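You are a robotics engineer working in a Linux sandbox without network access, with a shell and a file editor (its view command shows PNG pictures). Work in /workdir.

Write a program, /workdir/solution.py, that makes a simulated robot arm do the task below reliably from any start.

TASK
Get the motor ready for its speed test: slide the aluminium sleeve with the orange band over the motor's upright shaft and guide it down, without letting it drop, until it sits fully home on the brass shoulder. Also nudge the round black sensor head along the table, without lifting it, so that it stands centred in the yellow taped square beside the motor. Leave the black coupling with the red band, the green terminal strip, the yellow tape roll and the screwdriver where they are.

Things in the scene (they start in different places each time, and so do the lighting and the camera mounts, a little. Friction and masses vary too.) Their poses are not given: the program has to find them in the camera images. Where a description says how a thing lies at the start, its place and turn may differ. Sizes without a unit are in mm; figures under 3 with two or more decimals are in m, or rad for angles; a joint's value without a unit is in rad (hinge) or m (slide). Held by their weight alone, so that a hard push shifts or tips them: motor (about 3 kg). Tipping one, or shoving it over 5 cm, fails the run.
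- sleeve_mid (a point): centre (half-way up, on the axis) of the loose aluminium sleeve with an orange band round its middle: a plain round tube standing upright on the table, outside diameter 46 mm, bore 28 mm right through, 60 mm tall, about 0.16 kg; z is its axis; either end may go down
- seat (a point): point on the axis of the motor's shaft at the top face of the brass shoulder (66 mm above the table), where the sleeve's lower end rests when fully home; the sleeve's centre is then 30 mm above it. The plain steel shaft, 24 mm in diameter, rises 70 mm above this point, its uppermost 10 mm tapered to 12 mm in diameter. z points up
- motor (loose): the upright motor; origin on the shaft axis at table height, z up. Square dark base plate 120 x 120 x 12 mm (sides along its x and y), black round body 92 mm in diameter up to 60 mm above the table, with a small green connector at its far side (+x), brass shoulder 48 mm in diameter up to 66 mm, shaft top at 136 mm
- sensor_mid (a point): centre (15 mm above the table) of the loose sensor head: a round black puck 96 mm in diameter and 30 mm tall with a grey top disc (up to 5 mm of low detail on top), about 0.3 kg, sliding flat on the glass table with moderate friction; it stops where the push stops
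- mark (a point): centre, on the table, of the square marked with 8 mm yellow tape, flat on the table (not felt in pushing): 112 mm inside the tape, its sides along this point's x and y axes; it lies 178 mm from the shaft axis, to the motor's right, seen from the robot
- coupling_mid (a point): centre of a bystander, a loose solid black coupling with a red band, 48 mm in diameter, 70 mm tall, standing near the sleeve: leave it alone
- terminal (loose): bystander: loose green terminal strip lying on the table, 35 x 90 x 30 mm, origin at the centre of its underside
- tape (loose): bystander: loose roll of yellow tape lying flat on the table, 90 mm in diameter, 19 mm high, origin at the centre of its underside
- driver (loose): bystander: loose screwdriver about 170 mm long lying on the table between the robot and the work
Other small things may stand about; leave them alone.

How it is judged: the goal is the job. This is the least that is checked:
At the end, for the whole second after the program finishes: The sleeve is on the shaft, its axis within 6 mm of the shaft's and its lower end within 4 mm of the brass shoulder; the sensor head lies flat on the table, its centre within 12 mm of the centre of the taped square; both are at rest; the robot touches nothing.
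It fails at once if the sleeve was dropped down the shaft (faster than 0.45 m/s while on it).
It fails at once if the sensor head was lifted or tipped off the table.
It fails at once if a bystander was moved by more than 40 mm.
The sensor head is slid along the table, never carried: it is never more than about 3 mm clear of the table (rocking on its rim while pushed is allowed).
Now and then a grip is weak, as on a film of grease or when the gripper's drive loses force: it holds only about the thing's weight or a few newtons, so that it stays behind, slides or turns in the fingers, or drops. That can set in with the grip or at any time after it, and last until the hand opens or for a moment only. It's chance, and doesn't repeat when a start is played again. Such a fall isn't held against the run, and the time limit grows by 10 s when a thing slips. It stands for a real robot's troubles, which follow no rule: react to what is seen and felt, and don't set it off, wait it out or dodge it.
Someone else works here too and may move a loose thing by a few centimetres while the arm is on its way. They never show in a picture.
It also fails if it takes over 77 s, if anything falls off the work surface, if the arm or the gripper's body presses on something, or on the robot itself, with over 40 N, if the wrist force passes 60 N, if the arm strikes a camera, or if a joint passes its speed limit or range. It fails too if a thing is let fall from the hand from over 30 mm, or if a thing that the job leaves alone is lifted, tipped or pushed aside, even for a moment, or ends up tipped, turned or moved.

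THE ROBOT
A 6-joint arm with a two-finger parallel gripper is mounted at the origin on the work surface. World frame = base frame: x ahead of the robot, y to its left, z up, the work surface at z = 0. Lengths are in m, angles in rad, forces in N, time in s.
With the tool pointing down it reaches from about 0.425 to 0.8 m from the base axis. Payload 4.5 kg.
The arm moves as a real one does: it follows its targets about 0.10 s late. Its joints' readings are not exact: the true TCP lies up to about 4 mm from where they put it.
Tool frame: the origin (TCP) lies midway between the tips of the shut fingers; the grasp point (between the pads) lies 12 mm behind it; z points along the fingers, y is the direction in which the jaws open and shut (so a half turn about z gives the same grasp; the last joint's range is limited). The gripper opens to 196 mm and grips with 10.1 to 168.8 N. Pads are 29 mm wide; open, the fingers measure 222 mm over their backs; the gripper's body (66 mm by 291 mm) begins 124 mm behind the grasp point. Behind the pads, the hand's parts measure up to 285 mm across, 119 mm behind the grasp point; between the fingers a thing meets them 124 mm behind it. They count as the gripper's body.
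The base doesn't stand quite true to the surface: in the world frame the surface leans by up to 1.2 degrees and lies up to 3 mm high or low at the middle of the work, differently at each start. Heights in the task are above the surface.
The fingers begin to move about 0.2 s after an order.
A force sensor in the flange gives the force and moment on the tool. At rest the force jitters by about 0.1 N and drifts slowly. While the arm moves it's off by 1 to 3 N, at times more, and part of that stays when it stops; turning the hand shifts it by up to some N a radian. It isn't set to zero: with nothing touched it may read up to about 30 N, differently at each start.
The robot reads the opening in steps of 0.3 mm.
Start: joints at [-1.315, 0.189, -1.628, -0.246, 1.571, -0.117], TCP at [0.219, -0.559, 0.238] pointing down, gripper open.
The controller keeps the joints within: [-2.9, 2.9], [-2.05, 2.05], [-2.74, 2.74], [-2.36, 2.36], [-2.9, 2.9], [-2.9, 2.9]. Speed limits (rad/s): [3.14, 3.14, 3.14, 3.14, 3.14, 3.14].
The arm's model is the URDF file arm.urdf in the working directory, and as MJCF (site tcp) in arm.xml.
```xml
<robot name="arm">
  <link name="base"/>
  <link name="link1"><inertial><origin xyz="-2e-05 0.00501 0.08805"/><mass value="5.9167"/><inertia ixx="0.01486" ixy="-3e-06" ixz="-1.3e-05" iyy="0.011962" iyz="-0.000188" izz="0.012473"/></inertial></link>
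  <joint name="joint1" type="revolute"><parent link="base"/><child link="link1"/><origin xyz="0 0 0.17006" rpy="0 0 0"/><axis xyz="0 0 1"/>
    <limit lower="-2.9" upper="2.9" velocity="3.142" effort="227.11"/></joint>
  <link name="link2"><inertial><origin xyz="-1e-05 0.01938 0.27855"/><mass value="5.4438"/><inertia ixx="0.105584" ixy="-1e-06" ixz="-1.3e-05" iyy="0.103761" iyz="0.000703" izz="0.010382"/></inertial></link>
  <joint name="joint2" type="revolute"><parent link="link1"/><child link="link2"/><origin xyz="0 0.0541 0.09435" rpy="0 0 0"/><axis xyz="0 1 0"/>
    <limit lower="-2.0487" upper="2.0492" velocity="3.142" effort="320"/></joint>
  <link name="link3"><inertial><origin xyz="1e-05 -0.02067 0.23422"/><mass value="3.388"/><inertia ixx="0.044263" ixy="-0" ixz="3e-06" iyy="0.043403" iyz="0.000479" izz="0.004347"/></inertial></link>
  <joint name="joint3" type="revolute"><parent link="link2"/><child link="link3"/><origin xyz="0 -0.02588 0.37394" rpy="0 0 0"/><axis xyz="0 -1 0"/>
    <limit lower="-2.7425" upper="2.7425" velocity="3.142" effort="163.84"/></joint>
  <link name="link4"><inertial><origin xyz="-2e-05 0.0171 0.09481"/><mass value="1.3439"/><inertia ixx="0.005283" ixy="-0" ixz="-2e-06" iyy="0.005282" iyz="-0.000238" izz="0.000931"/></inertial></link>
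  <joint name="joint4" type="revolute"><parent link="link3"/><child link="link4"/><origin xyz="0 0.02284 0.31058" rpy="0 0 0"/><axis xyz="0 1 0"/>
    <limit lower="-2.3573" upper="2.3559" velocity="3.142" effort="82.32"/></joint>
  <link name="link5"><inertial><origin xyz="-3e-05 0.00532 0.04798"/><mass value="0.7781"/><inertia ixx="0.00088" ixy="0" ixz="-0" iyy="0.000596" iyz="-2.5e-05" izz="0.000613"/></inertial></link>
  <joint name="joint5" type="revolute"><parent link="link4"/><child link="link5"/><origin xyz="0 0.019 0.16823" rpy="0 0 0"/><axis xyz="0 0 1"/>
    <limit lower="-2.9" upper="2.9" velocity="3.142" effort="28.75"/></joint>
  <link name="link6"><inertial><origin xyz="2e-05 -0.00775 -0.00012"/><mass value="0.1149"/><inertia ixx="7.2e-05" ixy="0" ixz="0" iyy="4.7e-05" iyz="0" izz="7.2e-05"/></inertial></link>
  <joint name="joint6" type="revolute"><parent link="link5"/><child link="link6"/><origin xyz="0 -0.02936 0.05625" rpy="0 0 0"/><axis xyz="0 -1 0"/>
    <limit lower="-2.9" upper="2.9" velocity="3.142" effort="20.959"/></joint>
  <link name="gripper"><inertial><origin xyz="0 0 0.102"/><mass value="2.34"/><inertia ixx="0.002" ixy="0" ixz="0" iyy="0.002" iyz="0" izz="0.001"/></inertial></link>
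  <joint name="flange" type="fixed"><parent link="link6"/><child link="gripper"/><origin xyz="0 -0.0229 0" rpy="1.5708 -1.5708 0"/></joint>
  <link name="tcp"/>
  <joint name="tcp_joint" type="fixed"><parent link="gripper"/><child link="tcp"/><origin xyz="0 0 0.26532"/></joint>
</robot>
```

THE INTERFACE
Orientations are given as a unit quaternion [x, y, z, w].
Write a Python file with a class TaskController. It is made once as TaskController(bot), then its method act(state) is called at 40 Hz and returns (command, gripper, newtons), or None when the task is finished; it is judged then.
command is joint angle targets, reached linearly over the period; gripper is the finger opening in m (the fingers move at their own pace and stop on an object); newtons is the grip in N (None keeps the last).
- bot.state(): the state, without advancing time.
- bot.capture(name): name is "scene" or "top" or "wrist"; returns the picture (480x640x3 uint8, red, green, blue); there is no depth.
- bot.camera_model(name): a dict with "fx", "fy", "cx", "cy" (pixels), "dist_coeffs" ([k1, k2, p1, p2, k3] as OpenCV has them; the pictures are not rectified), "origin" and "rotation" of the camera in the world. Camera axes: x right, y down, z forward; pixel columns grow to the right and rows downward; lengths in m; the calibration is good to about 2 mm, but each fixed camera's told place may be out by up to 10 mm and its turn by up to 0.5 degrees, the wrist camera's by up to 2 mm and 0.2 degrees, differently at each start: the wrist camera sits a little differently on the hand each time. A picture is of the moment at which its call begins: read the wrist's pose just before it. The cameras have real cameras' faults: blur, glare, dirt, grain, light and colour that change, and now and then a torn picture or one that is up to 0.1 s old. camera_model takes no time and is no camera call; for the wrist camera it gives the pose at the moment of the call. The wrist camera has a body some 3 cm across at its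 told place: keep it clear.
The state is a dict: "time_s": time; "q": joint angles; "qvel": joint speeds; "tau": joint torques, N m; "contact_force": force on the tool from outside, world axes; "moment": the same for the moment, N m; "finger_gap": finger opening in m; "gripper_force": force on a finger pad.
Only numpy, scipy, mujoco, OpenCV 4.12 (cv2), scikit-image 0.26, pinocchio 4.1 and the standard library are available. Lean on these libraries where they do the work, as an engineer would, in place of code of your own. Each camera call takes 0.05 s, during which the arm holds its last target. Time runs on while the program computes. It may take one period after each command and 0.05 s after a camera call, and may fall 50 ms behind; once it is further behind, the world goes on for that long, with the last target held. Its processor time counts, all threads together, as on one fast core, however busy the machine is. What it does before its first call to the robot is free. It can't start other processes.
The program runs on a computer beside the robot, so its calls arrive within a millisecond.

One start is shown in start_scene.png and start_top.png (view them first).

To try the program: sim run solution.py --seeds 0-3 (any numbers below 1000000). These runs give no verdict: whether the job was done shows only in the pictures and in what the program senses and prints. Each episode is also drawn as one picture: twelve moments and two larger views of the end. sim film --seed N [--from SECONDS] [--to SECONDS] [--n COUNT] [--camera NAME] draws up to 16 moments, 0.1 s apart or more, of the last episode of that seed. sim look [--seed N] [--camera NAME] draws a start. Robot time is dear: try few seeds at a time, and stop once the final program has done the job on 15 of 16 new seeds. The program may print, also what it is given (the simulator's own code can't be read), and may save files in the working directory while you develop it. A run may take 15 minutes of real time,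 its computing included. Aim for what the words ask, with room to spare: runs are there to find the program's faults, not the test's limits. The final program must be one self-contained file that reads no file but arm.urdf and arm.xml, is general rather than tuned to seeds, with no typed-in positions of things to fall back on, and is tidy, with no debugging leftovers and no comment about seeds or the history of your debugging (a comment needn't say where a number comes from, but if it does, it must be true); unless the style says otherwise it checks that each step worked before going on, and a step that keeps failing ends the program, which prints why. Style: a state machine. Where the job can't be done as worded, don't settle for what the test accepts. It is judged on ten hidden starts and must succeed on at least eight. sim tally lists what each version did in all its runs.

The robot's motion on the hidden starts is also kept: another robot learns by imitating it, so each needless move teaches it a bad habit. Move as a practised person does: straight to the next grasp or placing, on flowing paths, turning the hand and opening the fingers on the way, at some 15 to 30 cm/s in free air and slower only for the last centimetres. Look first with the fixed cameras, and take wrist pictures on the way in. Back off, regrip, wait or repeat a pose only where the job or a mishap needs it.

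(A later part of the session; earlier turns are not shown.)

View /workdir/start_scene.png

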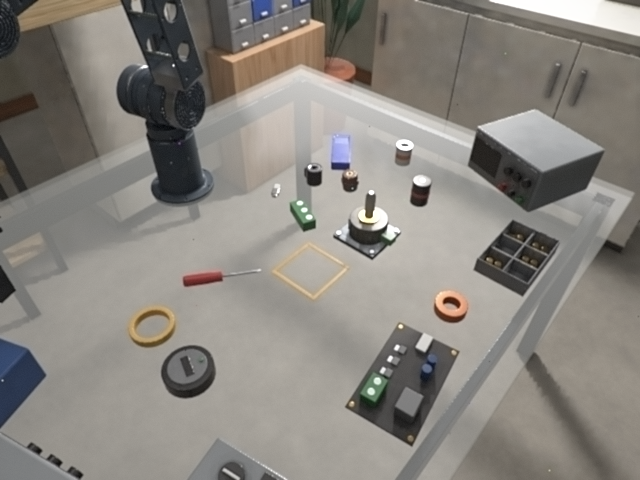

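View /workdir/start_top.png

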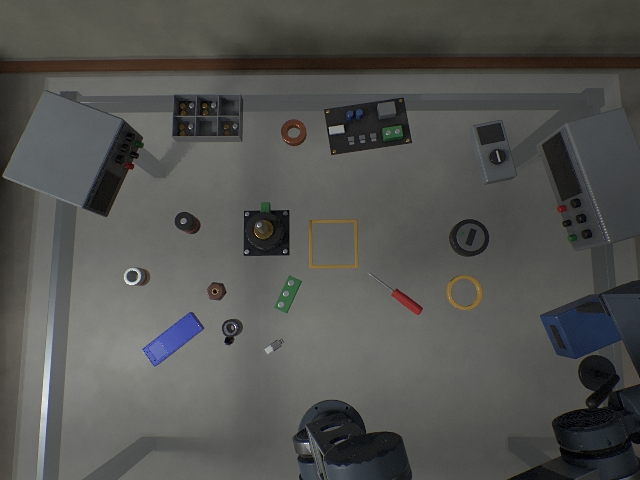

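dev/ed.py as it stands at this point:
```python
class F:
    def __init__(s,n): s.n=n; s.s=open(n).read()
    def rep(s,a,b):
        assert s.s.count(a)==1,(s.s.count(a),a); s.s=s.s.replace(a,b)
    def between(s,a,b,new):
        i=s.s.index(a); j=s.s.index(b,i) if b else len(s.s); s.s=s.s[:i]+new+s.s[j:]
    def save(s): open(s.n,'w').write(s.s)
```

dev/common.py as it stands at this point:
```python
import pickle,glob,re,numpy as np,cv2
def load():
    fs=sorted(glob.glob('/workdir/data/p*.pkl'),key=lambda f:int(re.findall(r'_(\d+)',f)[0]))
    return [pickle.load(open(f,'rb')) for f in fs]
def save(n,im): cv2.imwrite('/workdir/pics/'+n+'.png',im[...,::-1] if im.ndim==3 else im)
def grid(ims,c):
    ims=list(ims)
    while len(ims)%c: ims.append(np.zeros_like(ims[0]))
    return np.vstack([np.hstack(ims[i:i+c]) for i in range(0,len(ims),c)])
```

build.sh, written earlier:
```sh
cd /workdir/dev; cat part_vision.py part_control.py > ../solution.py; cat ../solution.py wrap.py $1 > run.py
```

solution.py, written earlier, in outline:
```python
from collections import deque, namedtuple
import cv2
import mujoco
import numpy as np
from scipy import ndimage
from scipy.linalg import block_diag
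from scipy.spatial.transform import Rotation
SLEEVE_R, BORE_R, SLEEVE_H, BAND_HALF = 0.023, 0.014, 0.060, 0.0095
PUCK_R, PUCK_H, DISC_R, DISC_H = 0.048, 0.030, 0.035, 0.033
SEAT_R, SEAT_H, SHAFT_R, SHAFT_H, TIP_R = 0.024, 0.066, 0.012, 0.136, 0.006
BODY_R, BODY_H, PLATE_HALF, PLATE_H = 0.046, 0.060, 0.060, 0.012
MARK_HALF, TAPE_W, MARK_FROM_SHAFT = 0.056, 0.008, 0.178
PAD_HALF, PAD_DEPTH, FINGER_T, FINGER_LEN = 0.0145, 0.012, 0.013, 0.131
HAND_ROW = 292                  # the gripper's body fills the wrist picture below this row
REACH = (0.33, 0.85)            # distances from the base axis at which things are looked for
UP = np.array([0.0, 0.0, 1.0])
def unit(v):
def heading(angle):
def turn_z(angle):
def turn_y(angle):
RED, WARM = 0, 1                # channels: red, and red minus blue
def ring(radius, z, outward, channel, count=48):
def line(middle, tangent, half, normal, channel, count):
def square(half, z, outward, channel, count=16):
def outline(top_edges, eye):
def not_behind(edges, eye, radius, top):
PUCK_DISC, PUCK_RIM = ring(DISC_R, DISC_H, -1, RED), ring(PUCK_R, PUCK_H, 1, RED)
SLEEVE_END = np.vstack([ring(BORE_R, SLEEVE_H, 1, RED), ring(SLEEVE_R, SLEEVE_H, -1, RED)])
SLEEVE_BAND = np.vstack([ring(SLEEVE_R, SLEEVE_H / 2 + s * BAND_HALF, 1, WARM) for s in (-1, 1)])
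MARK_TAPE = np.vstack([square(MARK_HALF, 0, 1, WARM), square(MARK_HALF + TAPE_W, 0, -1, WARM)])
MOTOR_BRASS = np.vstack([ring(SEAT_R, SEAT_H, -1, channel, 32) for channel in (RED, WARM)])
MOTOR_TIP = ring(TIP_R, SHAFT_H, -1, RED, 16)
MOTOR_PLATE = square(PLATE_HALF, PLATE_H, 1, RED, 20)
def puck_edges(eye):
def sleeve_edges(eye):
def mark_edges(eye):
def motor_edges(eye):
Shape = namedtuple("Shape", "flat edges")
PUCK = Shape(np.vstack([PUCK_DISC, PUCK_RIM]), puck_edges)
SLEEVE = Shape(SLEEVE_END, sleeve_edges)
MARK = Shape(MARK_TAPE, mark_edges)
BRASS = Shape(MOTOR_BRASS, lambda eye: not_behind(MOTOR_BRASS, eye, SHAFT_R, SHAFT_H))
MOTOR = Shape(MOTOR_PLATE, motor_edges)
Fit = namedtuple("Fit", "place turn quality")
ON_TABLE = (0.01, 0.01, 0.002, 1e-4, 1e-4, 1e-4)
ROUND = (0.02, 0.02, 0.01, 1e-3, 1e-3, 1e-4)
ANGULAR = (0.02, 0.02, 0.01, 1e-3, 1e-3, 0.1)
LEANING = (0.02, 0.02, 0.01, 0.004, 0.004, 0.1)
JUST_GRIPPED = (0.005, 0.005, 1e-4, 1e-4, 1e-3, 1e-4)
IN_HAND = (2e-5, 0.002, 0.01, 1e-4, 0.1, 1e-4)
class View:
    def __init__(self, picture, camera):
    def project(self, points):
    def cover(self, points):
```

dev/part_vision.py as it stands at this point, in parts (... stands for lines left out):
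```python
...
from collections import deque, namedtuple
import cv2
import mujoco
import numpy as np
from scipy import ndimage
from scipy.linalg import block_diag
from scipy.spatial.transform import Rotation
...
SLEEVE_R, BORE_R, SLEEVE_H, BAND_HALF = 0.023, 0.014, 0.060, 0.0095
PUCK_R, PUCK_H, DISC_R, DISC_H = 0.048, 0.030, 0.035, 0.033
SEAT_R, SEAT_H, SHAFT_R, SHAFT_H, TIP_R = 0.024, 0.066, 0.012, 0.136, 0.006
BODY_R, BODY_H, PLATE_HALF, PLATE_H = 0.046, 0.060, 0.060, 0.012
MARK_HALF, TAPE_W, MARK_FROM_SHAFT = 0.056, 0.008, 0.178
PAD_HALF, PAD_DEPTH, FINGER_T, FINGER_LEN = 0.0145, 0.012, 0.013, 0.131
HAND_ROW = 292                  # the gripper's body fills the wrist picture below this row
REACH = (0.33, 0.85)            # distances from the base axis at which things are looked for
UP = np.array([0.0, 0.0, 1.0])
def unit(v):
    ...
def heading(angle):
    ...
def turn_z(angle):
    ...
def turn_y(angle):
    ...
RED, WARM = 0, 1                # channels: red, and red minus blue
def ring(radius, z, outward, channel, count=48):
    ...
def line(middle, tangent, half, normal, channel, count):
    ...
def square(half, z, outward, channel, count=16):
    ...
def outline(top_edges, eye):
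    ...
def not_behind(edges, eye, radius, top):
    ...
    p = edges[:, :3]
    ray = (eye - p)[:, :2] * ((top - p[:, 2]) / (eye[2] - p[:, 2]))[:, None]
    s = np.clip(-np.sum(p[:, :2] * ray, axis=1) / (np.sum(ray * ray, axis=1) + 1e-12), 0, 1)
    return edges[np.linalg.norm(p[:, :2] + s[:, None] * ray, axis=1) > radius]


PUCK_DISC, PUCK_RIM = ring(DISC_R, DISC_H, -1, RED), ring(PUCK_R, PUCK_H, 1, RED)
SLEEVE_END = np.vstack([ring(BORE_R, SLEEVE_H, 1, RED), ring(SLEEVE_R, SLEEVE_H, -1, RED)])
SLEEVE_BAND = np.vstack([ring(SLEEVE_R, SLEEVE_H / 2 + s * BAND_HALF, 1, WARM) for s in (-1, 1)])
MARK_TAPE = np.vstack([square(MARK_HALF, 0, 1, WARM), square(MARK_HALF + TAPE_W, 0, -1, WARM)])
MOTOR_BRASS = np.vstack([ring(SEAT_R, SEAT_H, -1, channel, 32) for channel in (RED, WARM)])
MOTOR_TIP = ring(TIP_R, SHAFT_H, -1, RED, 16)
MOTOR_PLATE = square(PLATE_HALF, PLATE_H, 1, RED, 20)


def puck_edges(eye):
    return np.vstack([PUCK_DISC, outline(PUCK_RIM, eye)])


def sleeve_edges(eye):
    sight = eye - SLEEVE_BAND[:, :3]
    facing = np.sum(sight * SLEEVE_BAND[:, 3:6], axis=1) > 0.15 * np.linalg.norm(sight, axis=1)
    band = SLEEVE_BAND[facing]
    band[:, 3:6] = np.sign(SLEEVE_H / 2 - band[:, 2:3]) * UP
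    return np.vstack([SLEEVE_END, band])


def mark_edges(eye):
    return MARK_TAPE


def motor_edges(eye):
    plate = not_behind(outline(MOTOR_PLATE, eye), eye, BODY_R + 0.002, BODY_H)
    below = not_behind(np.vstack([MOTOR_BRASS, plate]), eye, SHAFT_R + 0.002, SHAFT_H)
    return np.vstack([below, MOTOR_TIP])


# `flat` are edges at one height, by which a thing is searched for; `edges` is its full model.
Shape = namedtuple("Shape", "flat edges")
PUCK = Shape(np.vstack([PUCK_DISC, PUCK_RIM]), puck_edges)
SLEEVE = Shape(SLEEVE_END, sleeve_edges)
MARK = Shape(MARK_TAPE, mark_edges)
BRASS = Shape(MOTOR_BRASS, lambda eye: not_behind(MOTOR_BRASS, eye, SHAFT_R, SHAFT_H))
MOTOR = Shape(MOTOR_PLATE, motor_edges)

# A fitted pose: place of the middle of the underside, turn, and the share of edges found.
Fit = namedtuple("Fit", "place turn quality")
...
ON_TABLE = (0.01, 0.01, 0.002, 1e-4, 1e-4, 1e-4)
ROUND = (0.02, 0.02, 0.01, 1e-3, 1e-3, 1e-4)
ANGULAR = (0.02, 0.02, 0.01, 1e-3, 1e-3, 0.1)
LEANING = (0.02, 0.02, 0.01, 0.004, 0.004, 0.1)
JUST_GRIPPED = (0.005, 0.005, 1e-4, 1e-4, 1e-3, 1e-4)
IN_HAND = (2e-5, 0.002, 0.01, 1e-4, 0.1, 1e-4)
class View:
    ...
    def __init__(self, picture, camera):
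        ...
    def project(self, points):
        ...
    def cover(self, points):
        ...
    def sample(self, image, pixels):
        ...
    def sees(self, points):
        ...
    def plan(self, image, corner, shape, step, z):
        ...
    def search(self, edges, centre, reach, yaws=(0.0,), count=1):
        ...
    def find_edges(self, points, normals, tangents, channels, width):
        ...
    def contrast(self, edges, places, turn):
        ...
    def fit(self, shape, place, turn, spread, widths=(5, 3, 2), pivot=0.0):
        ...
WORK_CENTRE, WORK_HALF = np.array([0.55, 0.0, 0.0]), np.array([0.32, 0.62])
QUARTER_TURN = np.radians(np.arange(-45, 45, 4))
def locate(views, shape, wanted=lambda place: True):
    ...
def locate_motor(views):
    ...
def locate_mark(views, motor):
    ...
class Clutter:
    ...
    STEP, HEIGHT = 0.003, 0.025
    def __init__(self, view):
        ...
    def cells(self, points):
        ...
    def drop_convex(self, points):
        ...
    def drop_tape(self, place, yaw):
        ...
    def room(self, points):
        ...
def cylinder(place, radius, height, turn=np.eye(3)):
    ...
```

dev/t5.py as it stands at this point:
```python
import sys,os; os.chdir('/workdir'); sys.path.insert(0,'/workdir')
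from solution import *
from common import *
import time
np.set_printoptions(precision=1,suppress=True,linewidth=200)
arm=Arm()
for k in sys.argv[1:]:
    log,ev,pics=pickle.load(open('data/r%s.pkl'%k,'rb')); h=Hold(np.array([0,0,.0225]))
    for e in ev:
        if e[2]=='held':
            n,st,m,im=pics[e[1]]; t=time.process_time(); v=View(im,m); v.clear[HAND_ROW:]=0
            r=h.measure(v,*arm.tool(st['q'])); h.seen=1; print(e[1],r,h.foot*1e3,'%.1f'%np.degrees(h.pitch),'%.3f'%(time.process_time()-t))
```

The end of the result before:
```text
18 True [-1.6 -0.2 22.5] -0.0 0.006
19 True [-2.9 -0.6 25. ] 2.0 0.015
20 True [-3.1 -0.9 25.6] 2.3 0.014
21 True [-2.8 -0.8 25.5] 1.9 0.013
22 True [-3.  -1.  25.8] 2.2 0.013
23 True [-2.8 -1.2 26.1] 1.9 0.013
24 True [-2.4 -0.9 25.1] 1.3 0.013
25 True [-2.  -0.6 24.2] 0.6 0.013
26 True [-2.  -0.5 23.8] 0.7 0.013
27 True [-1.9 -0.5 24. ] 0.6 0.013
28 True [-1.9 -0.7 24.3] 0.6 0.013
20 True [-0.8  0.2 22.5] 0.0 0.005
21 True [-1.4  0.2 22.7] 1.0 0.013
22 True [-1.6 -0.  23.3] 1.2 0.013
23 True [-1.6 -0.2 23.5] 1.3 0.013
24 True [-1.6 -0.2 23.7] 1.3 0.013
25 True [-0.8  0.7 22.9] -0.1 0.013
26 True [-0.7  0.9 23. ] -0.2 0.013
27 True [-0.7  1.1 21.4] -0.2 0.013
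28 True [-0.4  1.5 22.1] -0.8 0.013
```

```bash
cd /workdir/dev; python - <<'E'
from ed import F
v=F('part_vision.py')
v.between("def sleeve_edges(eye):","def mark_edges",'''def sleeve_edges(eye):
    """The top face and the near side of the band, without the part of the bore's edge past which
    the eye looks right through."""
    sight = eye - SLEEVE_BAND[:, :3]
    facing = np.sum(sight * SLEEVE_BAND[:, 3:6], axis=1) > 0.1 * np.linalg.norm(sight, axis=1)
    band = SLEEVE_BAND[facing]
    band[:, 3:6] = np.sign(SLEEVE_H / 2 - band[:, 2:3]) * UP
    sight = eye - SLEEVE_BORE[:, :3]
    at_foot = SLEEVE_BORE[:, :2] - sight[:, :2] * SLEEVE_H / sight[:, 2:]
    return np.vstack([SLEEVE_BORE[np.linalg.norm(at_foot, axis=1) > BORE_R + 0.001], SLEEVE_RIM, band])


''')
v.rep("SLEEVE_END = np.vstack([ring(BORE_R, SLEEVE_H, 1, RED), ring(SLEEVE_R, SLEEVE_H, -1, RED)])","SLEEVE_BORE, SLEEVE_RIM = ring(BORE_R, SLEEVE_H, 1, RED), ring(SLEEVE_R, SLEEVE_H, -1, RED)")
v.rep("Shape(SLEEVE_END,","Shape(np.vstack([SLEEVE_BORE, SLEEVE_RIM]),")
v.save()
E
sh build.sh; OMP_NUM_THREADS=1 python t5.py 333729 336379; cd ..; sim run dev/run.py --seeds 2-7
```

```text
18 True [-1.4 -0.4 22.5] -0.0 0.007
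19 True [-1.  -0.4 23.2] -0.7 0.014
20 True [-0.5 -0.2 24.3] -1.5 0.013
21 True [-0.4 -0.1 24.3] -1.7 0.013
22 True [-0.6 -0.1 24. ] -1.3 0.012
23 True [-0.9 -0.3 23.3] -0.8 0.012
24 True [-0.8 -0.2 23.6] -1.0 0.012
25 True [-0.9 -0.1 23.6] -0.9 0.012
26 True [-1.1 -0.3 23.1] -0.6 0.012
27 True [-0.8 -0.1 23.7] -1.0 0.012
28 True [-0.8 -0.3 23.8] -1.0 0.012
20 True [-1.2  0.8 22.5] -0.0 0.004
21 True [-0.5  1.2 23.4] -1.1 0.012
22 True [-0.5  1.3 23.4] -1.1 0.012
23 True [-0.6  1.3 23.1] -1.0 0.012
24 True [-0.6  1.4 23.5] -0.9 0.012
25 True [-0.6  1.4 23.5] -0.9 0.012
26 True [-0.5  1.5 23.5] -1.1 0.012
27 True [-0.5  1.4 23.2] -1.1 0.012
28 True [-0.5  1.4 23.1] -1.0 0.012
seed 2: ran (16.21 s, 0.43 s of it while the program computed)
  peaks (forces smoothed over 0.04 s; joint_speed as a share of its limit): {'wrist_N': 8.92, 'joint_speed': 0.47}; upsets: ['sleeve was moved 19 mm at 7.6 s']
  printed:
    final (array([ 1.1,  0.3, -2. ]), np.float64(0.8301886792452831))
    Done: the sleeve is home and the sensor head is in its square.
    key 324124 reach_puck@0.0 push_puck@3.6 leave_puck@5.9 reach_sleeve@6.3 grip_sleeve@9.4 carry_sleeve@9.6 line_up@11.0 slide_on@11.7 release@13.7 end@14.9
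seed 3: ran (15.31 s, 0.43 s of it while the program computed)
  peaks (forces smoothed over 0.04 s; joint_speed as a share of its limit): {'wrist_N': 8.92, 'joint_speed': 0.31}; upsets: ['sleeve was moved 25 mm at 5.9 s']
  printed:
    final (array([-0.2, -0.2, -3.8]), np.float64(0.6111111111111112))
    Done: the sleeve is home and the sensor head is in its square.
    key 316665 reach_puck@0.0 push_puck@3.1 leave_puck@4.3 reach_sleeve@4.7 grip_sleeve@8.2 carry_sleeve@8.4 line_up@10.2 slide_on@10.8 release@12.8 end@14.0
seed 4: ran (17.22 s, 0.42 s of it while the program computed)
  peaks (forces smoothed over 0.04 s; joint_speed as a share of its limit): {'wrist_N': 6.3, 'joint_speed': 0.5}
  printed:
    final (array([ 1.4,  0.8, -1.9]), np.float64(0.8584905660377359))
    Done: the sleeve is home and the sensor head is in its square.
    key 329767 reach_puck@0.0 push_puck@3.5 leave_puck@5.9 reach_sleeve@6.3 grip_sleeve@9.8 carry_sleeve@9.9 line_up@12.1 slide_on@12.6 release@14.7 end@15.9
seed 5: ran (16.21 s, 0.43 s of it while the program computed)
  peaks (forces smoothed over 0.04 s; joint_speed as a share of its limit): {'wrist_N': 9.74, 'joint_speed': 0.53}
  printed:
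    final (array([1.2, 0.1, 0.8]), np.float64(0.7981651376146789))
    Done: the sleeve is home and the sensor head is in its square.
    key 325986 reach_puck@0.0 push_puck@3.0 leave_puck@6.4 reach_sleeve@6.8 grip_sleeve@9.6 carry_sleeve@9.8 line_up@11.1 slide_on@11.7 release@13.7 end@14.9
seed 6: ran (15.65 s, 0.38 s of it while the program computed)
  peaks (forces smoothed over 0.04 s; joint_speed as a share of its limit): {'wrist_N': 7.73, 'joint_speed': 0.42}
  printed:
    final (array([ 2.3,  0.4, -3.4]), np.float64(0.822429906542056))
    Done: the sleeve is home and the sensor head is in its square.
    key 368289 reach_puck@0.0 push_puck@3.3 leave_puck@5.0 reach_sleeve@5.4 grip_sleeve@8.6 carry_sleeve@8.8 line_up@10.3 slide_on@10.9 release@13.1 end@14.3
seed 7: ran (16.99 s, 0.42 s of it while the program computed)
  peaks (forces smoothed over 0.04 s; joint_speed as a share of its limit): {'wrist_N': 9.83, 'joint_speed': 0.52}
  printed:
    final (array([ 0.9, -0. , -2.2]), np.float64(0.7798165137614679))
    Done: the sleeve is home and the sensor head is in its square.
    key 298017 reach_puck@0.0 push_puck@3.3 leave_puck@5.8 reach_sleeve@6.1 grip_sleeve@9.6 carry_sleeve@9.8 line_up@11.7 slide_on@12.2 release@14.4 end@15.6
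seed 2 drawn, picture: /workdir/pics/film_25_2.png
seed 3 drawn, picture: /workdir/pics/film_25_3.png
seed 4 drawn, picture: /workdir/pics/film_25_4.png
seed 5 drawn, picture: /workdir/pics/film_25_5.png
seed 6 drawn, picture: /workdir/pics/film_25_6.png
seed 7 drawn, picture: /workdir/pics/film_25_7.png
6 run
```

```bash
cd /workdir/dev; cat > plot.py <<'E'
import sys,os; os.chdir('/workdir'); sys.path.insert(0,'/workdir')
from solution import *
from common import *
np.set_printoptions(precision=1,suppress=True,linewidth=220)
arm=Arm(); rows=[]
for k in sys.argv[1:]:
    log,ev,pics=pickle.load(open('data/r%s.pkl'%k,'rb'))
    t=np.array([l[0]['time_s'] for l in log]); P=np.array([arm.tool(l[0]['q'])[0] for l in log]); F=np.array([l[0]['contact_force'] for l in log]); F=F-F[0]
    V=[]
    for l in log: arm.tool(l[0]['q']); V.append(np.linalg.norm((arm.jacobian()@l[0]['qvel'])[:3]))
    im=np.full((300,1900,3),255,np.uint8); T=1100/max(t[-1],16)
    pl=lambda x,y,c:cv2.polylines(im,[np.c_[x,y].astype(np.int32)],False,c,1,cv2.LINE_AA)
    pl(t*T,290-np.array(V)*800,(0,0,0)); pl(t*T,290-P[:,2]*1000,(0,0,255)); pl(t*T,150-F[:,2]*8,(255,0,0)); pl(t*T,290-np.linalg.norm(F[:,:2],axis=1)*8,(0,160,0)); pl(t*T,150-np.array([l[1][3] for l in log])*40,(200,0,200))
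    pl(1500-P[:,1]*600,290-P[:,2]*600,(0,0,255)); pl(1500-P[:,1]*600,430-P[:,0]*600,(0,0,0))
    for e in ev:
        if e[1]<0: cv2.putText(im,e[2][:7],(int(e[0]*T),12+10*(ev.index(e)%2)),0,.35,(0,0,0)); 
    cv2.putText(im,k,(1750,20),0,.6,(0,0,0)); rows.append(im)
    i=[j for j,l in enumerate(log) if l[2]=='slide_on']
    if i:
        m=[e for e in ev if e[2]=='motor' and e[0]<=t[i[-1]]][-1][4]; h=[e for e in ev if e[2]=='held'and e[0]<=t[i[-1]]][-1][4]
        f=F[i]-F[i[0]]; print(k,'foot height at stop %.1f'%((P[i[-1]+1,2]-h[2]-m[2])*1e3),'side max %.1f'%np.linalg.norm(f[:,:2],axis=1).max(),'fz end',(F[i[-1]-2:i[-1]+12,2]-F[i[0],2]),'held',h*1e3)
save('a',np.vstack(rows))
E
python plot.py 324124 316665 329767 325986 368289 298017
```

View /workdir/pics/a.png

```text
324124 foot height at stop 59.4 side max 4.1 fz end [ 0.2  0.7  5.7 11.4 12.  10.8 10.2  9.2  8.7  8.1  7.2  6.9  2.   0.9] held [ 0.8  0.9 23.1]
316665 foot height at stop 59.9 side max 7.5 fz end [ 0.6  0.7  0.8  9.9 13.6  8.5  8.3  7.4  7.4  7.2  7.6  7.7  3.   2.7] held [ 1.2  0.3 23.5]
329767 foot height at stop 58.5 side max 0.9 fz end [ 0.1 -0.1 -0.4  7.9  7.2  5.1  4.7  5.   6.6  7.1  7.   7.4  2.   1.1] held [ 0.1  0.3 24.1]
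325986 foot height at stop 60.0 side max 3.6 fz end [ 0.2 -0.3  7.5  8.3 10.8 11.   9.1  7.7  6.6  6.6  5.9  6.3  0.9  1.4] held [ 2.6  1.1 23.2]
368289 foot height at stop 56.5 side max 6.1 fz end [ 0.1 -0.5  2.4  8.1 10.   9.2  8.6  8.6  7.9  7.9  7.5  7.5  0.8  0.8] held [ 1.8  1.  23.8]
298017 foot height at stop 56.1 side max 4.6 fz end [ 0.1 -0.8  6.3 10.6 11.4 11.5  9.9  9.   7.9  7.5  7.4  7.2  0.2  1.1] held [ 0.5 -0.3 23.4]
```

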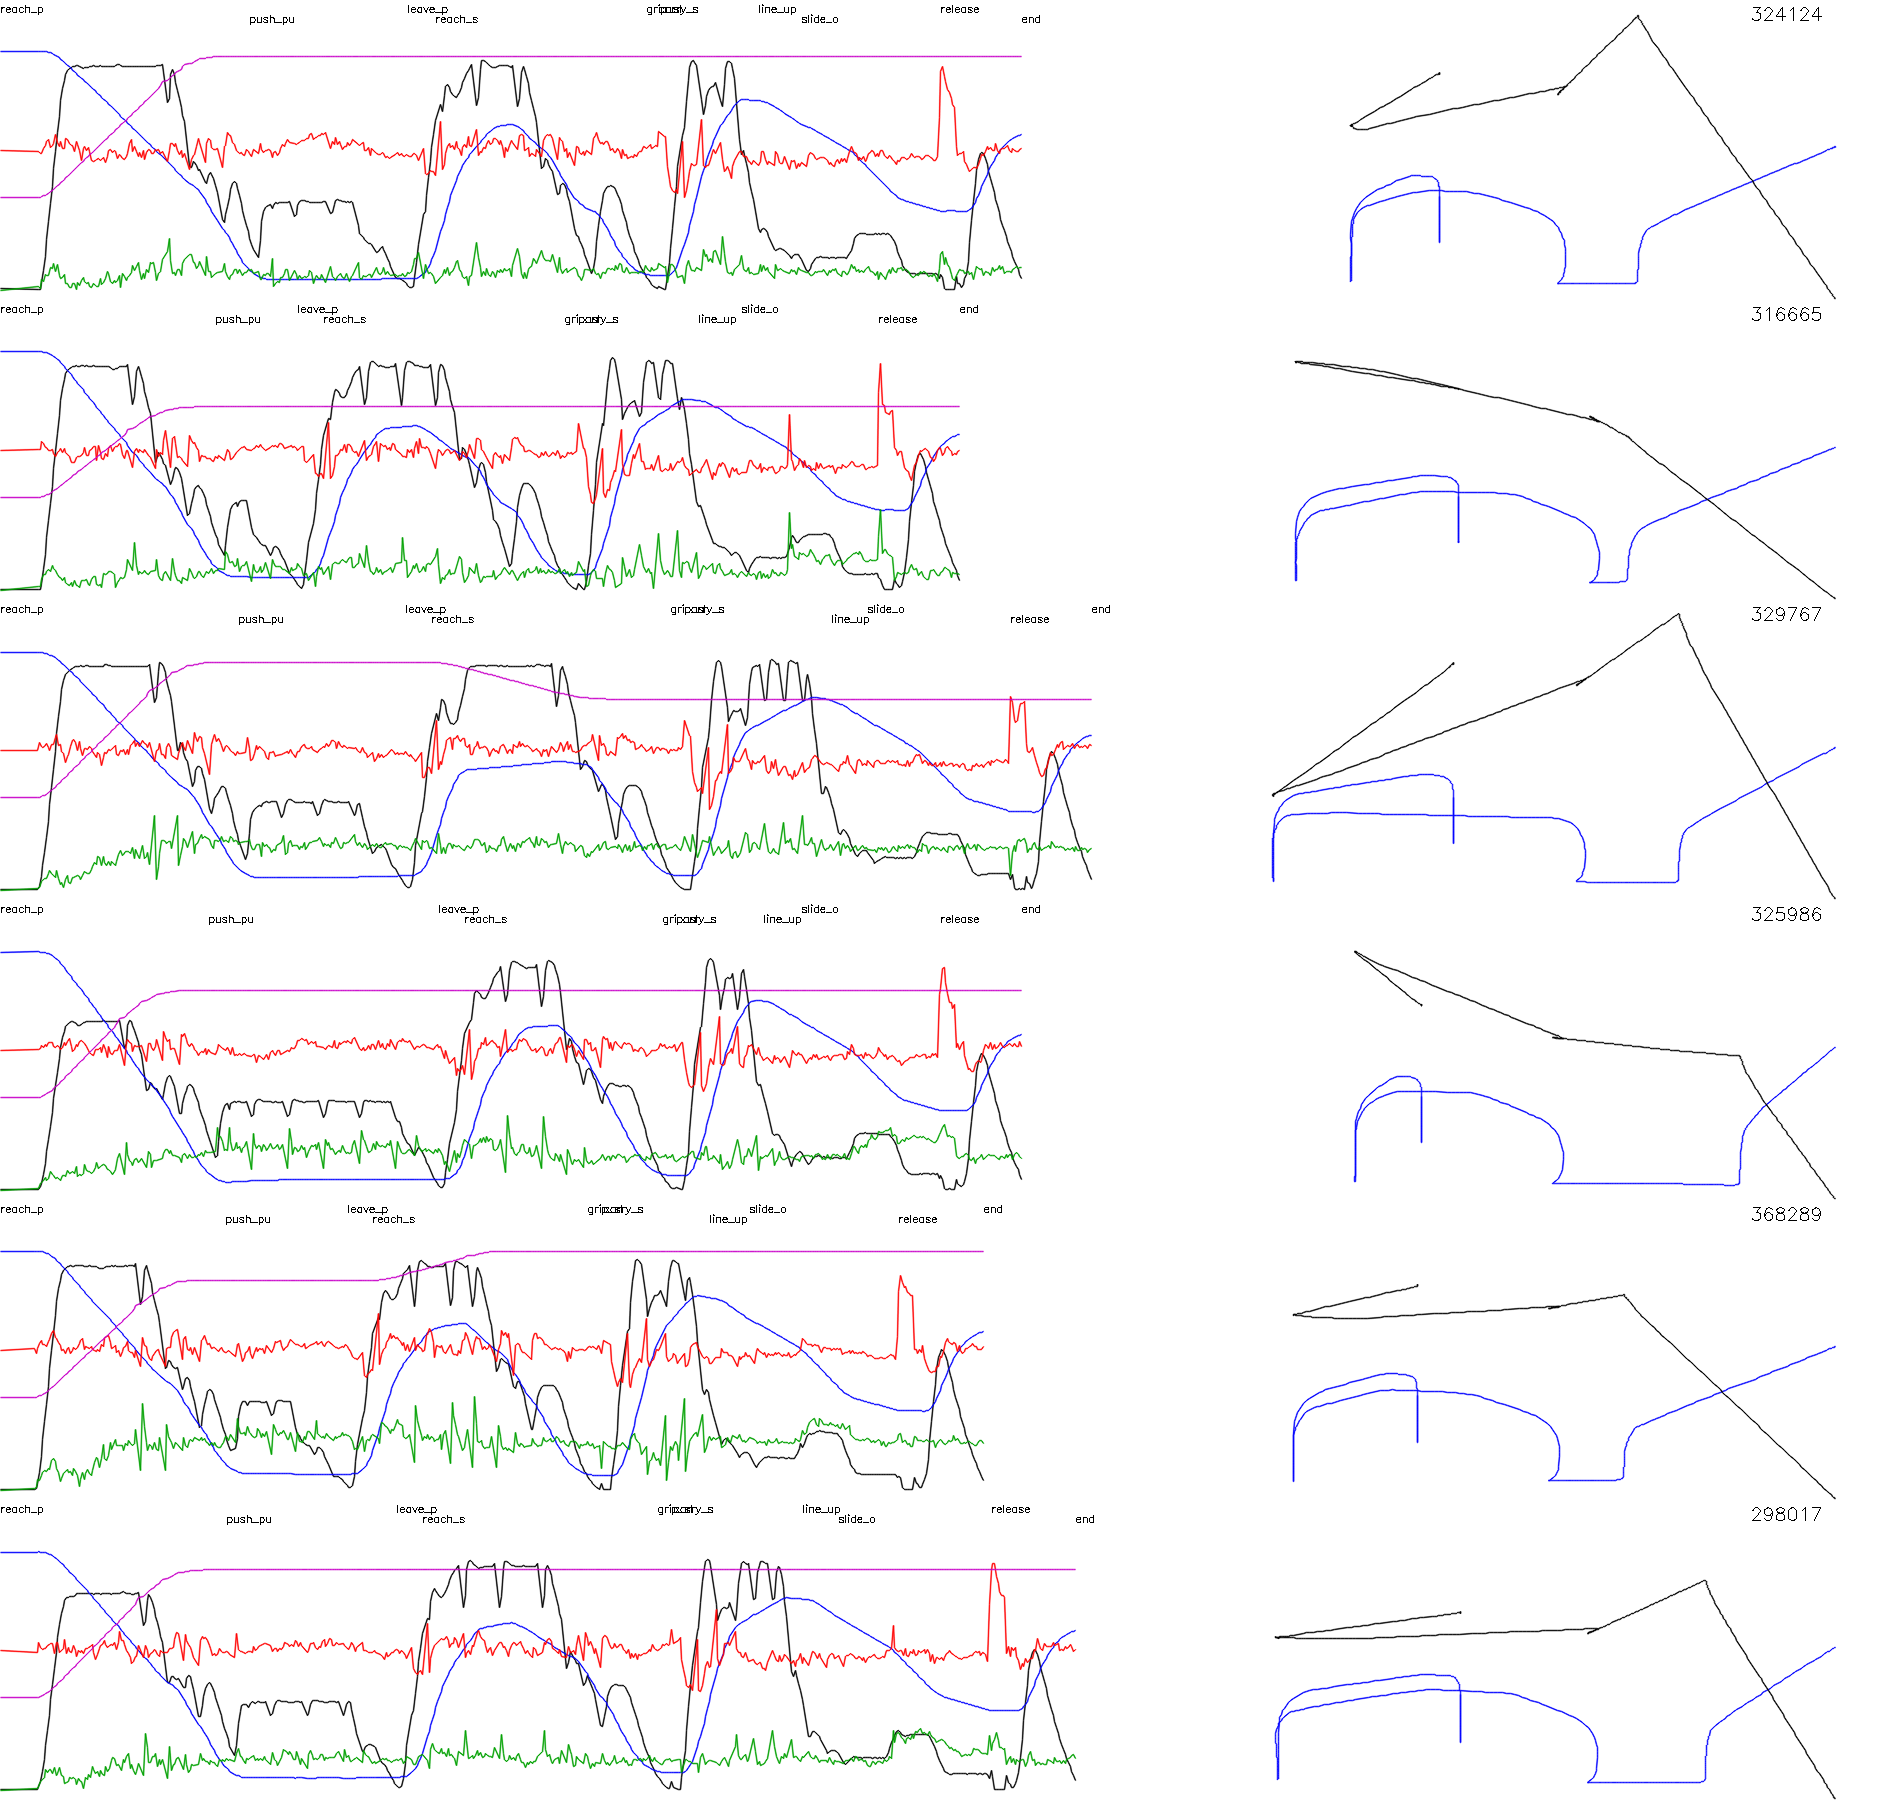

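```bash
cd /workdir/dev; cat > t6.py <<'E'
import sys,os; os.chdir('/workdir'); sys.path.insert(0,'/workdir')
from solution import *
from common import *
np.set_printoptions(precision=1,suppress=True,linewidth=220)
arm=Arm()
for k in sys.argv[1:]:
    log,ev,pics=pickle.load(open('data/r%s.pkl'%k,'rb'))
    i=[j for j,l in enumerate(log) if l[2]=='slide_on']; Rz=turn_z(log[i[0]][1][3])
    F=np.array([log[j][0]['contact_force'] for j in i]); F=(F-np.median(F[:10],0))@Rz
    print(k,'mean F',F[35:-4].mean(0),'moved',(log[i[-1]][1]-log[i[0]][1])[:3]@Rz*1e3,'tilt',np.degrees(log[i[0]][1][4:]))
    for n in ('puck','mark','motor','sleeve'): print('   ',n,np.array([e[3][0][2] for e in ev if e[2]==n and e[3]][-7:])*1e3,[e[4] for e in ev if e[2]==n][-1]*1e3)
    print('    tilt',np.array([np.degrees(e[3][1][:2,2]) for e in ev if e[2]=='motor' and e[3]]).round(1).tolist())
    print('    held',np.array([e[4]*1e3 for e in ev if e[2]=='held'])[[0,1,-1]].round(1).tolist())
E
python t6.py 324124 316665 329767 325986 368289 298017
```

```text
324124 mean F [-2.6  0.7  0.2] moved [ -1.    0.2 -84.1] tilt [-0.7 -0.7]
    puck [-4.4 -3.8 -3.4 -3.  -2.9 -3.1  3.7] [527.9 -62.1  -2.4]
    mark [-2.2 -2.3 -2.2 -2.3 -2.2 -2.7  3.9] [527.9 -62.2  -2.4]
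    motor [-1.3 -3.9 -3.9 -3.5 -4.1] [593.9 101.9  -3.6]
    sleeve [ -5.8 -11.9  -8.1] [507.7 248.6  -8.2]
    tilt [[-0.0, -0.1], [-0.0, -0.0], [-0.0, 0.0], [-0.0, -0.0], [-0.0, -0.0]]
    held [[0.2, 0.7, 22.6], [0.9, 0.9, 23.0], [0.8, 0.9, 23.1]]
316665 mean F [-1.8  0.8 -0.1] moved [ -0.4   0.2 -83.4] tilt [-1.2  0.5]
    puck [-2.6 -3.1 -2.8 -2.6 -2.4 -2.3 -2. ] [ 546.5 -107.3   -1.9]
    mark [-2.3 -2.  -1.4 -1.5 -1.4 -1.9 -1.6] [ 546.8 -106.5   -1.8]
    motor [-1.8 -1.5 -3.7 -3.9 -4. ] [569.6  69.2  -3.4]
    sleeve [-9.5 -6.5 -6.9 -7.4 -8.4] [614.  340.4  -7.1]
    tilt [[-0.2, -0.0], [-0.1, 0.1], [-0.0, -0.0], [-0.1, 0.1], [-0.1, 0.0]]
    held [[0.5, 0.3, 22.7], [1.3, 0.2, 23.3], [1.2, 0.3, 23.5]]
329767 mean F [ 0.1 -0.1 -0.2] moved [ -0.1   0.1 -85.7] tilt [-0.3  0.1]
    puck [-1.5 -1.2 -0.8 -0.7 -0.4 -0.9 -0.5] [546.1 -86.5  -0.1]
    mark [-2.6  0.2  0.5  0.5  0.5  0.1  0.4] [545.7 -85.9   0.1]
    motor [-6.8 -3.4 -3.7 -3.7] [611.3  77.9  -4. ]
    sleeve [-9.5 -8.1 -9.5 -9.6] [391.3 377.9  -8.7]
    tilt [[0.0, 0.0], [0.1, 0.0], [0.0, 0.0], [0.1, 0.0]]
    held [[-0.1, 0.4, 22.8], [0.0, 0.4, 23.2], [0.1, 0.3, 24.1]]
325986 mean F [-2.3  0.2  0.2] moved [ -0.9   0.2 -84.6] tilt [-1.6  0.2]
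    puck [-6.5 -5.  -4.2 -3.9 -3.5 -3.8 -3.4] [493.3 -37.1  -3.4]
    mark [-4.2 -3.3 -3.1 -2.9 -2.9 -3.  -2.9] [493.2 -36.8  -3.2]
    motor [-3.  -2.7 -3.3 -3.5 -3.2 -4.3] [542.6 132.7  -3.5]
    sleeve [ -6.8  -9.9 -12.4] [630.6 241.8  -8.1]
    tilt [[0.1, -0.1], [-0.0, -0.1], [-0.0, -0.0], [-0.0, -0.0], [0.0, -0.0], [0.0, -0.0]]
    held [[1.6, 0.9, 22.7], [2.6, 1.1, 23.1], [2.6, 1.1, 23.2]]
368289 mean F [-2.3 -0.7  0.1] moved [ -1.7  -0.5 -87.3] tilt [-0.8 -0.8]
    puck [1.2 1.5 1.8 1.9 2.  1.7 1.9] [529.  -33.7   1.9]
    mark [1.9 2.2 2.2 2.3 2.2 2.1 2.4] [529.1 -33.8   1.9]
    motor [ 0.6  2.  -1.4 -1.7 -1.4 -0.7] [572.9 139.4  -0.8]
    sleeve [ -5.4  -9.6  -9.8 -11.7] [525.5 344.5  -8.3]
    tilt [[0.1, -0.0], [0.1, 0.1], [0.0, -0.0], [0.0, 0.0], [0.1, 0.1], [0.1, 0.0]]
    held [[1.0, 1.0, 22.7], [1.7, 1.0, 23.7], [1.8, 1.0, 23.8]]
298017 mean F [-2.7  1.1  0.1] moved [ -1.5   0.8 -88.6] tilt [-1.3 -0.6]
    puck [-3.2 -2.3 -2.1 -1.6 -1.5 -1.3 -1.1] [ 474.4 -102.4   -1.2]
    mark [-2.8 -1.  -0.5 -0.4 -0.4 -0.9 -0.8] [ 474.2 -101.7   -1. ]
    motor [ 0.9  0.8  0.8  0.1 -0.2] [529.   66.1   0.3]
    sleeve [-7.1 -6.2 -6.4 -5.3] [487.6 370.3  -5.3]
    tilt [[-0.1, -0.0], [-0.1, -0.0], [0.0, 0.0], [-0.0, 0.0], [-0.1, -0.0]]
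    held [[-0.4, -0.3, 22.7], [0.5, -0.3, 23.0], [0.5, -0.3, 23.4]]
```

```bash
cd /workdir/dev; cat > t7.py <<'E'
import sys,os; os.chdir('/workdir'); sys.path.insert(0,'/workdir')
import solution as S
from solution import *
from common import *
np.set_printoptions(precision=1,suppress=True,linewidth=220)
arm=Arm(); K='324124 316665 329767 325986 368289 298017'.split()
L=[pickle.load(open('data/r%s.pkl'%k,'rb')) for k in K]
def vw(p,mask=True):
    v=View(p[3],p[2]); v.clear[HAND_ROW:]=0; pl,R=arm.tool(p[1]['q'])
    if mask:
        for s in(-1,1): v.cover(pl+finger_corners(p[1]['finger_gap'],(s,),(0,FINGER_LEN))@R.T)
    return v,pl,R
for log,ev,pics in L:
    out=[]
    for e in ev:
        if e[2]=='motor' and e[3]:
            v,pl,R=vw(pics[e[1]])
            if pics[e[1]][1]['finger_gap']<.05: v.cover(cylinder(pl-.022*UP,.023,.06))
            f=v.fit(MOTOR,e[3][0],turn_z(np.arctan2(e[3][1][1,0],e[3][1][0,0])),(.02,.02,.02,.05,.05,.1)); out.append(np.r_[np.degrees(f.turn[:2,2]),f.place[2]*1e3].round(1).tolist())
    P=np.array([[e[3][0] for e in ev if e[2]==n and e[3]][j] for n,j in (('puck',2),('mark',-3))]); print(out,'slope puck->mark %.1f'%np.degrees((P[1,2]-P[0,2])/np.linalg.norm(P[1]-P[0])))
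for rim,bore in ((.023,.014),(.0225,.014),(.022,.014),(.0225,.0145),(.022,.0145),(.0225,.0135)):
    S.SLEEVE_RIM=ring(rim,.06,-1,RED); S.SLEEVE_BORE=ring(bore,.06,1,RED)
    A=[];B=[];C=[];Q=[]
    for log,ev,pics in L:
        i=[j for j,l in enumerate(log) if l[2]=='release'][2]; m=[e for e in ev if e[2]=='motor'][-1][4]
        true=arm.tool(log[i][0]['q'])[0][2]-m[2]-.066-.0005
        g=[j for j,l in enumerate(log) if l[2]=='carry_sleeve'][0]; z=arm.tool(log[g][0]['q'])[0][2]-true
        fs=[vw(pics[e[1]])[0].fit(SLEEVE,e[3][0],np.eye(3),ROUND) for e in ev if e[2]=='sleeve' and e[3]]
        A.append(np.median([f.place[2] for f in fs])-z); Q.append(np.mean([f.quality for f in fs]))
        h=Hold(np.array([0,0,true])); r=[]
        for e in ev:
            if e[2]=='held': v,pl,R=vw(pics[e[1]],False); h.measure(v,pl,R); h.seen=1; r.append((h.foot[0]*1e3,(h.foot[2]-true)*1e3,np.degrees(h.pitch)))
        B.append(np.mean(r[1:],0))
    print(rim,bore,'z err',np.array(A)*1e3,'q %.2f'%np.mean(Q),'held x',np.array(B)[:,0],'dz',np.array(B)[:,1],'pitch',np.array(B)[:,2])
E
python t7.py
```

```text
[[0.0, -1.0, -0.5], [-0.1, -0.4, -5.5], [-0.2, 0.1, -3.6], [-0.1, -0.0, -3.3], [-0.1, -0.0, -3.8]] slope puck->mark 0.8
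[[-0.8, -0.1, -2.1], [-0.8, 0.5, -2.5], [-1.0, 0.5, -3.0], [-1.0, 0.4, -2.7], [-1.0, 0.3, -2.3]] slope puck->mark 1.9
[[0.9, 0.8, -7.5], [0.8, 2.0, -3.3], [0.8, 1.6, -4.3], [0.8, 1.6, -4.4]] slope puck->mark 0.8
[[0.2, -0.3, -3.4], [0.0, -0.4, -2.6], [-0.1, -0.2, -3.9], [-0.2, -0.1, -3.3], [0.4, -0.0, -3.7], [0.2, -0.2, -4.5]] slope puck->mark 1.0
[[0.8, 0.4, -0.7], [0.3, 0.6, 0.8], [0.3, -0.1, -2.6], [0.7, 0.4, -1.6], [0.3, 0.4, -1.6], [0.6, 0.3, -1.6]] slope puck->mark 0.4
[[-0.3, -0.3, 0.9], [-0.6, 0.0, 0.7], [0.1, -0.0, 0.9], [-0.5, 0.3, -0.9], [-0.5, 0.0, -0.4]] slope puck->mark 0.9
0.023 0.014 z err [ -6.6  -6.6  -7.5  -8.9 -11.1 -10.9] q 0.78 held x [1.9 2.1 1.2 3.4 3.3 2.2] dz [ 1.1  2.3 -0.8  1.5  1.5  2. ] pitch [-0.7 -1.   0.6 -1.2 -0.5 -1.1]
0.0225 0.014 z err [-5.3 -3.8 -5.1 -5.9 -7.4 -5.9] q 0.82 held x [1.5 2.  0.9 3.1 3.  1.9] dz [ 0.5  2.  -0.1  1.1  0.3  0.8] pitch [ 0.2 -0.5  1.1 -0.5  0.2 -0.1]
0.022 0.014 z err [-2.   1.5 -1.5 -0.8 -2.3 -0.7] q 0.85 held x [1.2 1.7 0.5 2.7 2.6 1.6] dz [-0.6  1.2  0.4 -0.4 -0.1 -0.5] pitch [1.1 0.3 1.6 0.5 1.1 0.8]
0.0225 0.0145 z err [-6.4 -5.4 -7.  -6.8 -8.2 -7.1] q 0.89 held x [1.6 1.9 0.9 3.1 3.1 1.9] dz [ 0.6  1.8 -0.1  1.7  1.   0.8] pitch [ 0.1 -0.3  1.1 -0.5  0.  -0.1]
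0.022 0.0145 z err [-4.5 -1.5 -2.7 -2.4 -5.7 -2.7] q 0.91 held x [1.2 1.6 0.7 2.8 2.6 1.6] dz [-0.5  1.2  0.4 -0.1 -0.4 -0.4] pitch [1.1 0.4 1.2 0.4 1.1 0.8]
0.0225 0.0135 z err [-4.9 -6.  -8.4 -6.7 -7.5 -8.7] q 0.71 held x [1.5 2.  0.9 3.1 3.2 1.8] dz [0.4 1.4 0.  0.9 1.  0.3] pitch [ 0.1 -0.6  1.  -0.6 -0.2 -0. ]
```

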